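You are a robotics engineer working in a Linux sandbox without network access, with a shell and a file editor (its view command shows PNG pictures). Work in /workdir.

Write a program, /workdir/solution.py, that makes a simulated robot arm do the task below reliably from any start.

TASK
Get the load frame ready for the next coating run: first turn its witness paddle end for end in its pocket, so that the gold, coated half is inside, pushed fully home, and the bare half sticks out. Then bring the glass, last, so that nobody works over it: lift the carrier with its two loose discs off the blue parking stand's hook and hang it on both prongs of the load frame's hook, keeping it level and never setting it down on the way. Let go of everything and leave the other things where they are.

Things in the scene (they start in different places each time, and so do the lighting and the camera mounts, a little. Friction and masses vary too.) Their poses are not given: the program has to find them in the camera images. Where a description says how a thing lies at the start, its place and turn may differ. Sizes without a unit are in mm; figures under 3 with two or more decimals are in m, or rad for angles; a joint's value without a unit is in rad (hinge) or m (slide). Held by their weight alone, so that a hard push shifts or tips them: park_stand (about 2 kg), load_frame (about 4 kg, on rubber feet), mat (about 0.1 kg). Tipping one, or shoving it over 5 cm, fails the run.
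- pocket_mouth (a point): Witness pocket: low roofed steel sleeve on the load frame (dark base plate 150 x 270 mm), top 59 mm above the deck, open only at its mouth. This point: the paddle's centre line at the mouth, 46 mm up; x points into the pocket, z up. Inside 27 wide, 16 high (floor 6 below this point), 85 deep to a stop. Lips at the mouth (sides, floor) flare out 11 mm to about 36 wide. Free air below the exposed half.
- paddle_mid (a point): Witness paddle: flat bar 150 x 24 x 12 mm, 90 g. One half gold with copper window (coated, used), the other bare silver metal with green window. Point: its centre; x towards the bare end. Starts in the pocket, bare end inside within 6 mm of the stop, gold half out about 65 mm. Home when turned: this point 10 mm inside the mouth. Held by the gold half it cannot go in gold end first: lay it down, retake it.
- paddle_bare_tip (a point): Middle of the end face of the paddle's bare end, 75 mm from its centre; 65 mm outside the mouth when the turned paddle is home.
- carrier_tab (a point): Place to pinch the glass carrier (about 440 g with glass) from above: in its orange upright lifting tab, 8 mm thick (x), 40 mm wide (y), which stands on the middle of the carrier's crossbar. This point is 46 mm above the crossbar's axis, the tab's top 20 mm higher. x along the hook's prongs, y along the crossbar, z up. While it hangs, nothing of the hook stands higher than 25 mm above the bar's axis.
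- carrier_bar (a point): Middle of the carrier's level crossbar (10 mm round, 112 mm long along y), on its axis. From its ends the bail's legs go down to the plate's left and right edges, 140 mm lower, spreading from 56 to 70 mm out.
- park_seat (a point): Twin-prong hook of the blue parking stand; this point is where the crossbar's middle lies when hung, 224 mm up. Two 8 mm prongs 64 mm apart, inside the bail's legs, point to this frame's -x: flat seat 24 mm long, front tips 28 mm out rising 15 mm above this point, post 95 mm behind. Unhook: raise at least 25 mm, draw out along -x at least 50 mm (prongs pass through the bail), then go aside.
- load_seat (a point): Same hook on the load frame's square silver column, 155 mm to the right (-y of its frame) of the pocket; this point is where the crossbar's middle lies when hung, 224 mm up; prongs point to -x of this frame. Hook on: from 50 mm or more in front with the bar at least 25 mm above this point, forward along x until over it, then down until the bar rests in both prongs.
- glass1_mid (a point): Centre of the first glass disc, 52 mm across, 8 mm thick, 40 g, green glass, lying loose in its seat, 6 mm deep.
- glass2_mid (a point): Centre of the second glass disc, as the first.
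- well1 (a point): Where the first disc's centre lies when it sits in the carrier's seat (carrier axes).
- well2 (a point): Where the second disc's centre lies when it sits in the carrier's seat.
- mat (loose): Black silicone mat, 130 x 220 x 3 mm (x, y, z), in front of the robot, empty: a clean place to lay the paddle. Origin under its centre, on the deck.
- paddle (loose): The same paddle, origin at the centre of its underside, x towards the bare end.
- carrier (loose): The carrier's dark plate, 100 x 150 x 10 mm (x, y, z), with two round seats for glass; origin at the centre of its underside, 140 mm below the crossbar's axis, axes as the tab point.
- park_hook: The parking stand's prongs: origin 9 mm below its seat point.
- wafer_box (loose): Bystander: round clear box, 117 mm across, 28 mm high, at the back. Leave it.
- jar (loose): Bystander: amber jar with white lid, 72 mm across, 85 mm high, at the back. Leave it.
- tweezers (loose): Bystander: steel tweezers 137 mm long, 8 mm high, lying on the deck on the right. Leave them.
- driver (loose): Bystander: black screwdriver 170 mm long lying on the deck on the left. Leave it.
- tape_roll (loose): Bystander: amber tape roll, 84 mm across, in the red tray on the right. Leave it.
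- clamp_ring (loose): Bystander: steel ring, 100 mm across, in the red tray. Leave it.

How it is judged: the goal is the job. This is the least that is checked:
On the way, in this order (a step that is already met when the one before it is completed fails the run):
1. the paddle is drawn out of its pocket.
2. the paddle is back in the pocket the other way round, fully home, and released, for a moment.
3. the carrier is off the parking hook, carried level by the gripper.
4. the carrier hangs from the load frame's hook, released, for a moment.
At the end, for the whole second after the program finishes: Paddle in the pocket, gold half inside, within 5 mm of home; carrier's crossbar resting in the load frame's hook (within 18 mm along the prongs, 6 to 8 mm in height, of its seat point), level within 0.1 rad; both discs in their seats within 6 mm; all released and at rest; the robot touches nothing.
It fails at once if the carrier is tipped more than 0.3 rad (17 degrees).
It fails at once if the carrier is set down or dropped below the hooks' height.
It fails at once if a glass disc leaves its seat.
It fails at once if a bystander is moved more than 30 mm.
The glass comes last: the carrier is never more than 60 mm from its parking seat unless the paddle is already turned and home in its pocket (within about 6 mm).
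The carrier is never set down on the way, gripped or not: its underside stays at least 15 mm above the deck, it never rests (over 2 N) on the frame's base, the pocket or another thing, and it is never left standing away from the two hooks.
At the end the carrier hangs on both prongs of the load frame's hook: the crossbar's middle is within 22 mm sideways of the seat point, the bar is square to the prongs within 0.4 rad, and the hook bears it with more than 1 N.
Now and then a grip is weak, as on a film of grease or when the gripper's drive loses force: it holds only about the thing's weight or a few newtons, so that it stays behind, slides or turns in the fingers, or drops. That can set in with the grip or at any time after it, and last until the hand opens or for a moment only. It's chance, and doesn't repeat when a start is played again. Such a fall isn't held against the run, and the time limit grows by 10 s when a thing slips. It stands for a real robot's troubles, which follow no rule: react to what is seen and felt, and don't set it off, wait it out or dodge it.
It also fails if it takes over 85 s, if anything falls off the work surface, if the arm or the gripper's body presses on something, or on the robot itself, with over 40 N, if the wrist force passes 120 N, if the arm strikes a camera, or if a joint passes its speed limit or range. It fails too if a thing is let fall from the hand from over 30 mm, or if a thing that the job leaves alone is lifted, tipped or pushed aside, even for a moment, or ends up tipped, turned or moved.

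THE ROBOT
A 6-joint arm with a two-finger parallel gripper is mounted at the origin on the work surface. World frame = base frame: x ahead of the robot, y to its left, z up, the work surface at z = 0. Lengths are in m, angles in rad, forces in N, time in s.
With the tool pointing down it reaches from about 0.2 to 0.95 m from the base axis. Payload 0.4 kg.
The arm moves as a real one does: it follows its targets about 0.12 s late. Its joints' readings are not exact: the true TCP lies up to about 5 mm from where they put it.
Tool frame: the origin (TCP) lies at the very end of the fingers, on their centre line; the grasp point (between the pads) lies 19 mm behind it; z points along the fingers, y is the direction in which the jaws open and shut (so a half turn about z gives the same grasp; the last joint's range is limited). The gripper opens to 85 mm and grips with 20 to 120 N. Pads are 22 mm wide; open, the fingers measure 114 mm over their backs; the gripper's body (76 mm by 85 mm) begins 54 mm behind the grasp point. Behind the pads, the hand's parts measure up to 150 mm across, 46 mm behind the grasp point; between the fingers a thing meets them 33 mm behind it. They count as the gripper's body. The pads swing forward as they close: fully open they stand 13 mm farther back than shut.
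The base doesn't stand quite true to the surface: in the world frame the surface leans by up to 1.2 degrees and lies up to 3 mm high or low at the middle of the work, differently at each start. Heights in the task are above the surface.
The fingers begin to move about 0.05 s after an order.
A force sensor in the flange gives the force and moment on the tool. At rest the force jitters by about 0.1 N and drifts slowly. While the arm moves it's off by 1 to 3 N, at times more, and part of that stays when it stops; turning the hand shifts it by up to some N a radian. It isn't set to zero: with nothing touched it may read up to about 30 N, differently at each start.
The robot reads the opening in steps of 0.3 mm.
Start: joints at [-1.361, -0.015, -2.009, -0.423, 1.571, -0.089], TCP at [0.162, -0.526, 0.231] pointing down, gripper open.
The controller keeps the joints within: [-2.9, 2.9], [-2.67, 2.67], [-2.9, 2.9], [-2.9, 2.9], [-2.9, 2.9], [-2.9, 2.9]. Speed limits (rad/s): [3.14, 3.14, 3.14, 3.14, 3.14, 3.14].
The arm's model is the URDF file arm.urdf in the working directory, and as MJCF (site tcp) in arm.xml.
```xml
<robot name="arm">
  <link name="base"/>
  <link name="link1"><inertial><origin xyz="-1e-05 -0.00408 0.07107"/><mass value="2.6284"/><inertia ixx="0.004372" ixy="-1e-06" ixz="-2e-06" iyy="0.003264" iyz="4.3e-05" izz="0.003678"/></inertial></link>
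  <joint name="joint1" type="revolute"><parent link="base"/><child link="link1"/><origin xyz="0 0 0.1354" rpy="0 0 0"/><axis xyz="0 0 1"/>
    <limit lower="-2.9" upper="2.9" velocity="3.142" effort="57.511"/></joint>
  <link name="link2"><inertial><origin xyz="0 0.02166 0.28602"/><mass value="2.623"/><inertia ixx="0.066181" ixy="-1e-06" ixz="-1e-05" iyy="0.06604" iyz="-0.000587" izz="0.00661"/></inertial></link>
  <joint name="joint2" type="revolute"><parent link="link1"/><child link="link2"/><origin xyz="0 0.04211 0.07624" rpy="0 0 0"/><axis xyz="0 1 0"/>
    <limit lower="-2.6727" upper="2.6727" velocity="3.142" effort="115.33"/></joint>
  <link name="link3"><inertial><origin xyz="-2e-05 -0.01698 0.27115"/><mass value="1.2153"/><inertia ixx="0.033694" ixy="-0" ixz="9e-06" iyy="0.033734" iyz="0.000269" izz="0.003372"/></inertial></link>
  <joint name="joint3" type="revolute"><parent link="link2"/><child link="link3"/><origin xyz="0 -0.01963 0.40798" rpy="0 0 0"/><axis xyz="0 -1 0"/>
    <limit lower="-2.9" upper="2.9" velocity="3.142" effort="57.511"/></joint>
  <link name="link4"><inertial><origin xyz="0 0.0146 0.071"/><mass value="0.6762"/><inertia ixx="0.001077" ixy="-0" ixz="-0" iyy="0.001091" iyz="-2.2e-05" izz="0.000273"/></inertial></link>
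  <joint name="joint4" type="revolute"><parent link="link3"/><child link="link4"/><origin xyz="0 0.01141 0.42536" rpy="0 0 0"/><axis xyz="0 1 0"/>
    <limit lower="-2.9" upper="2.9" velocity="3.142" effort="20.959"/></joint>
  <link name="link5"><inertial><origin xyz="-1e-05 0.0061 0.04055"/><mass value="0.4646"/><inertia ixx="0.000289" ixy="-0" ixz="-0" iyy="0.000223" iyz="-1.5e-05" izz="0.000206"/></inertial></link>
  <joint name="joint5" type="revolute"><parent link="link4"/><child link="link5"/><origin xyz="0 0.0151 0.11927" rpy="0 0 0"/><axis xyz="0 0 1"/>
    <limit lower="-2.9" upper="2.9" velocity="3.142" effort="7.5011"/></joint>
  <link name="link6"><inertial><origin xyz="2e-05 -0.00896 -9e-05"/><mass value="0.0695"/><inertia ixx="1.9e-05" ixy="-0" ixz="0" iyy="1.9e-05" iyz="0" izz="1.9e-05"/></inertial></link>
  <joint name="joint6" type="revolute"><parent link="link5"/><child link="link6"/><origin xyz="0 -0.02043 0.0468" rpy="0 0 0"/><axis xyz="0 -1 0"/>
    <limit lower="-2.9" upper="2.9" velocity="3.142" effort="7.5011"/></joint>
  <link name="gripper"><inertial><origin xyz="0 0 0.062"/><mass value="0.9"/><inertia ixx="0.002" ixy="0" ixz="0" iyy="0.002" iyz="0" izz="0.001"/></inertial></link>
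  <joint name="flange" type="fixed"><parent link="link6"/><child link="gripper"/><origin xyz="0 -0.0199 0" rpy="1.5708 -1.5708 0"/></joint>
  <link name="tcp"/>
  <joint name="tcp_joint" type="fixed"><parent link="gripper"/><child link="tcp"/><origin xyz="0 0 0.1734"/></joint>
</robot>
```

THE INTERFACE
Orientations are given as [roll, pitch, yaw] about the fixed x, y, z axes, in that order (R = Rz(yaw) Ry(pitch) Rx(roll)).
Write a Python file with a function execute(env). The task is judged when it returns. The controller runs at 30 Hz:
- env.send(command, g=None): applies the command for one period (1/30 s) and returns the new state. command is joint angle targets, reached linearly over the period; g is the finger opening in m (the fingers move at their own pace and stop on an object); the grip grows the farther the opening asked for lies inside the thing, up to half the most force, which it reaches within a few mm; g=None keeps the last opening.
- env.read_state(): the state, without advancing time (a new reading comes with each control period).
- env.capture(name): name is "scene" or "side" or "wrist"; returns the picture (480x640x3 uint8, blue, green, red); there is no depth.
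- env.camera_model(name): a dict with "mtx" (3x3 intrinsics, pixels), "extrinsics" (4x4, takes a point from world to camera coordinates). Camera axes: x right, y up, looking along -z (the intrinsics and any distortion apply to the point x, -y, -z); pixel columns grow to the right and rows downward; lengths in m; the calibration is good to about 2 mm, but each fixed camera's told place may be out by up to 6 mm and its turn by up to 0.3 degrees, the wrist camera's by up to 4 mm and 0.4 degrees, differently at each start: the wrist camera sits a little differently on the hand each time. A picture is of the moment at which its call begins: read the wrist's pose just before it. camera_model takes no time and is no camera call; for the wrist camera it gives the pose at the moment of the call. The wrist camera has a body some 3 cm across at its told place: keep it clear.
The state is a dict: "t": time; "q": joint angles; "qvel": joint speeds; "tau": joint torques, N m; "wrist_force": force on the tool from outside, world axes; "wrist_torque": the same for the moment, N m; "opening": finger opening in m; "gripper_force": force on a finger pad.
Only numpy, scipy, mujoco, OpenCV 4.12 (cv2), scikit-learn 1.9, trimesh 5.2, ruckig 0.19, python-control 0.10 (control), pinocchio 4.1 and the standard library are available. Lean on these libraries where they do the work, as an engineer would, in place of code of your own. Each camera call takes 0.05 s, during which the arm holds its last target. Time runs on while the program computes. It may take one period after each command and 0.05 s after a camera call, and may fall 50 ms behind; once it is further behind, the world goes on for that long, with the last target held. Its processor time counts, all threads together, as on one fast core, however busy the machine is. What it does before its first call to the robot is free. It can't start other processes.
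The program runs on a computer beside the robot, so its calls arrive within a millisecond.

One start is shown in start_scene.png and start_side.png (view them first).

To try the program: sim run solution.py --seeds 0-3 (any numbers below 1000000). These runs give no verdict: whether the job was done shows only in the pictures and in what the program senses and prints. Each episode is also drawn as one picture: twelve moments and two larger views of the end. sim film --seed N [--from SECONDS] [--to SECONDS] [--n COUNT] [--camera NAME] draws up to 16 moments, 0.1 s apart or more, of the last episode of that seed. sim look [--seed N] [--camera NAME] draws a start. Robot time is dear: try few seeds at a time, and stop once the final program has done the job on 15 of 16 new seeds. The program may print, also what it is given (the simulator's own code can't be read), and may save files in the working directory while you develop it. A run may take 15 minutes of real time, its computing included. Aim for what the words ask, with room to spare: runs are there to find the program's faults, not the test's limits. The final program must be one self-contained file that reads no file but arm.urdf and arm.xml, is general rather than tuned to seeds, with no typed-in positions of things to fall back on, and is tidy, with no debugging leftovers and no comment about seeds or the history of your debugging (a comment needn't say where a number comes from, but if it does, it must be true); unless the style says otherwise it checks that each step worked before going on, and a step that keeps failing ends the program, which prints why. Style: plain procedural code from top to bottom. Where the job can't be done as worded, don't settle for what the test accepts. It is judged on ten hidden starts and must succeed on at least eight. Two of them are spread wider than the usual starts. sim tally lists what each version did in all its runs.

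View /workdir/start_scene.png

View /workdir/start_side.png

```bash
cd /workdir; ls -la; cat arm.xml; sim --help; nproc; which sim python python3
```

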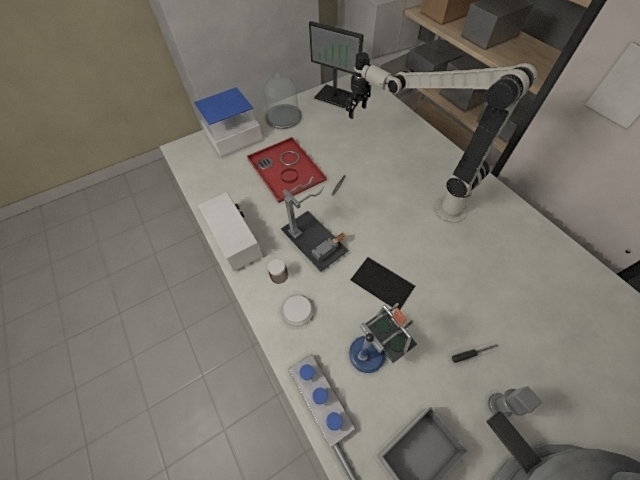

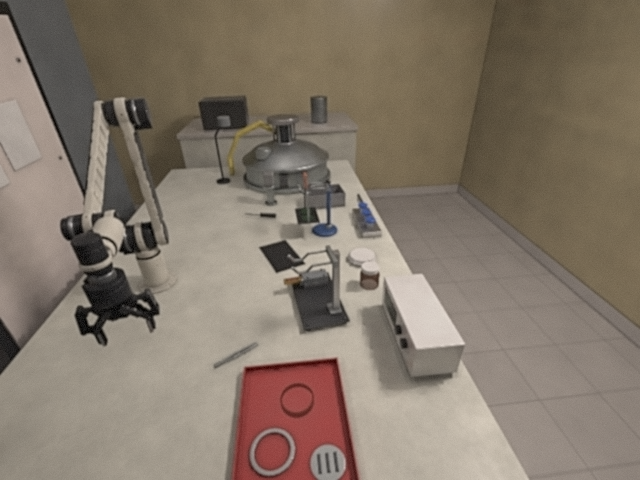

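```text
total 796
drwxr-xr-x  3 agent agent   4096 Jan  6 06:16 .
drwxr-xr-x 23 root  root    4096 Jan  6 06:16 ..
-rw-r--r--  1 agent agent   3029 Jan  1  1970 arm.urdf
-rw-r--r--  1 agent agent   2070 Jan  1  1970 arm.xml
drwxr-xr-x  2 agent agent   4096 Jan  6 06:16 pics
-rw-r--r--  1 agent agent 384993 Jan  1  1970 start_scene.png
-rw-r--r--  1 agent agent 407668 Jan  1  1970 start_side.png
<mujoco model="arm">
  <compiler angle="radian" eulerseq="XYZ"/>
  <worldbody>
    <body name="link1" pos="0 0 0.1354" euler="0 0 0">
      <joint name="joint1" axis="0 0 1" range="-2.9 2.9" armature="0.273"/>
      <inertial pos="-1e-05 -0.00408 0.07107" mass="2.6284" fullinertia="0.004372 0.003264 0.003678 -1e-06 -2e-06 4.3e-05"/>
      <body name="link2" pos="0 0.04211 0.07624" euler="0 0 0">
        <joint name="joint2" axis="0 1 0" range="-2.6727 2.6727" armature="0.505"/>
        <inertial pos="0 0.02166 0.28602" mass="2.623" fullinertia="0.066181 0.06604 0.00661 -1e-06 -1e-05 -0.000587"/>
        <body name="link3" pos="0 -0.01963 0.40798" euler="0 0 0">
          <joint name="joint3" axis="0 -1 0" range="-2.9 2.9" armature="0.174"/>
          <inertial pos="-2e-05 -0.01698 0.27115" mass="1.2153" fullinertia="0.033694 0.033734 0.003372 -0 9e-06 0.000269"/>
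          <body name="link4" pos="0 0.01141 0.42536" euler="0 0 0">
            <joint name="joint4" axis="0 1 0" range="-2.9 2.9" armature="0.0328"/>
            <inertial pos="0 0.0146 0.071" mass="0.6762" fullinertia="0.001077 0.001091 0.000273 -0 -0 -2.2e-05"/>
            <body name="link5" pos="0 0.0151 0.11927" euler="0 0 0">
              <joint name="joint5" axis="0 0 1" range="-2.9 2.9" armature="0.0101"/>
              <inertial pos="-1e-05 0.0061 0.04055" mass="0.4646" fullinertia="0.000289 0.000223 0.000206 -0 -0 -1.5e-05"/>
              <body name="link6" pos="0 -0.02043 0.0468" euler="0 0 0">
                <joint name="joint6" axis="0 -1 0" range="-2.9 2.9" armature="0.00369"/>
                <inertial pos="2e-05 -0.00896 -9e-05" mass="0.0695" fullinertia="1.9e-05 1.9e-05 1.9e-05 -0 0 0"/>
                <body name="gripper" pos="0 -0.0199 0" euler="1.5708 -1.5708 0">
                  <inertial pos="0 0 0.062" mass="0.9" diaginertia="0.002 0.002 0.001"/>
                  <site name="tcp" pos="0 0 0.1734"/>
                </body>
              </body>
            </body>
          </body>
        </body>
      </body>
    </body>
  </worldbody>
</mujoco>usage: sim [-h] {run,look,film,tally} ...

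positional arguments:
  {run,look,film,tally}

options:
  -h, --help            show this help message and exit
4
/bin/sim
/bin/python
/bin/python3
```

```bash
cd /workdir; sim run --help; sim look --help; sim film --help; sim tally --help; ls pics; python -c "import cv2,mujoco;print(cv2.__version__,mujoco.__version__)"; python -c "import matplotlib"; python --version
```

```text
usage: sim run [-h] [--seeds SEEDS] [--film] program

positional arguments:
  program

options:
  -h, --help     show this help message and exit
  --seeds SEEDS
  --film
usage: sim look [-h] [--seed SEED] [--camera CAMERA]

options:
  -h, --help       show this help message and exit
  --seed SEED
  --camera CAMERA
usage: sim film [-h] [--seed SEED] [--from START] [--to STOP] [--n N]
                [--camera CAMERA]

options:
  -h, --help       show this help message and exit
  --seed SEED
  --from START
  --to STOP
  --n N
  --camera CAMERA
usage: sim tally [-h] [program]

positional arguments:
  program

options:
  -h, --help  show this help message and exit
4.12.0 3.10.0
Python 3.13.15
```

```bash
cd /workdir; mkdir -p d; cat > probe.py <<'E'
import numpy as np, cv2, pickle, time,os
def execute(env):
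    s=env.read_state(); print(s)
    np.set_printoptions(precision=4,suppress=True)
    for c in ['scene','side','wrist']:
        m=env.camera_model(c); print(c,m); print(np.linalg.inv(m['extrinsics']))
        cv2.imwrite(f'd/p_{c}.png',env.capture(c))
    print(os.getcwd(), dir(env))
E
time sim run probe.py --seeds 0; for s in 1 2 3 4 5 6; do sim look --seed $s --camera scene; done; ls pics d; python -c "import matplotlib;print(matplotlib.__version__)"
```

```text
seed 0: ran (1.45 s)
  peaks (forces smoothed over 0.04 s; joint_speed as a share of its limit): {'wrist_N': 0.02, 'joint_speed': 0.0}
  printed:
    {'t': 0.0, 'q': array([-1.35950196, -0.0150492 , -2.01221025, -0.41894376,  1.57315347,
           -0.08920791]), 'qvel': array([ 1.31023870e-03, -1.48779963e-03, -3.32094641e-03, -8.88031898e-04,
           -2.47622890e-03, -8.74329641e-05]), 'tau': array([-2.67879124e-02, -1.66644125e+01,  1.36477639e+01, -2.85156278e+00,
           -7.43538822e-03,  1.18124886e-02]), 'wrist_force': array([  6.57644741,  12.5104529 , -20.94674835]), 'wrist_torque': array([ 0.41590362, -0.02546253,  0.11680785]), 'gripper_force': 0.0, 'opening': 0.08544}
    scene {'mtx': array([[321.0705,   0.    , 326.2477],
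           [  0.    , 321.0705, 241.7043],
           [  0.    ,   0.    ,   1.    ]]), 'extrinsics': array([[-0.867 ,  0.4982,  0.0135,  0.5416],
           [-0.4228, -0.7495,  0.5094,  0.1275],
           [ 0.2639,  0.4359,  0.8604, -1.45  ],
           [ 0.    ,  0.    ,  0.    ,  1.    ]])}
    [[-0.867  -0.4228  0.2639  0.9061]
     [ 0.4982 -0.7495  0.4359  0.4578]
     [ 0.0135  0.5094  0.8604  1.1754]
     [ 0.      0.      0.      1.    ]]
    side {'mtx': array([[333.7095,   0.    , 317.6007],
           [  0.    , 333.7095, 237.7523],
           [  0.    ,   0.    ,   1.    ]]), 'extrinsics': array([[ 0.9982, -0.0589,  0.0067, -0.6187],
           [ 0.0242,  0.5071,  0.8616, -0.1293],
           [-0.0541, -0.8599,  0.5076, -1.3079],
           [ 0.    ,  0.    ,  0.    ,  1.    ]])}
    [[ 0.9982  0.0242 -0.0541  0.5499]
     [-0.0589  0.5071 -0.8599 -1.0955]
     [ 0.0067  0.8616  0.5076  0.7795]
     [ 0.      0.      0.      1.    ]]
    wrist {'mtx': array([[494.3609,   0.    , 313.922 ],
           [  0.    , 494.3609, 240.295 ],
           [  0.    ,   0.    ,   1.    ]]), 'extrinsics': array([[-0.9553, -0.2957, -0.0022, -0.0113],
           [ 0.281 , -0.9054, -0.3182, -0.4791],
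           [ 0.0921, -0.3046,  0.948 , -0.5505],
           [ 0.    ,  0.    ,  0.    ,  1.    ]])}
    [[-0.9553  0.281   0.0921  0.1745]
     [-0.2957 -0.9054 -0.3046 -0.6048]
     [-0.0022 -0.3182  0.948   0.3694]
     [ 0.      0.      0.      1.    ]]
    /workdir ['Unreachable', '__class__', '__delattr__', '__dict__', '__dir__', '__doc__', '__eq__', '__format__', '__ge__', '__getattribute__', '__getstate__', '__gt__', '__hash__', '__init__', '__init_subclass__', '__le__', '__lt__', '__module__', '__ne__', '__new__', '__reduce__', '__reduce_ex__', '__repr__', '__setattr__', '__sizeof__', '__str__', '__subclasshook__', '__weakref__', 'camera_model', 'capture', 'read_state', 'send']
1 run
picture: /workdir/pics/look_1.png
picture: /workdir/pics/look_2.png
picture: /workdir/pics/look_3.png
picture: /workdir/pics/look_4.png
picture: /workdir/pics/look_5.png
picture: /workdir/pics/look_6.png
d:
p_scene.png
p_side.png
p_wrist.png

pics:
look_1.png
look_2.png
look_3.png
look_4.png
look_5.png
look_6.png
3.11.2

real	0m7.184s
user	0m0.053s
sys	0m0.000s
```

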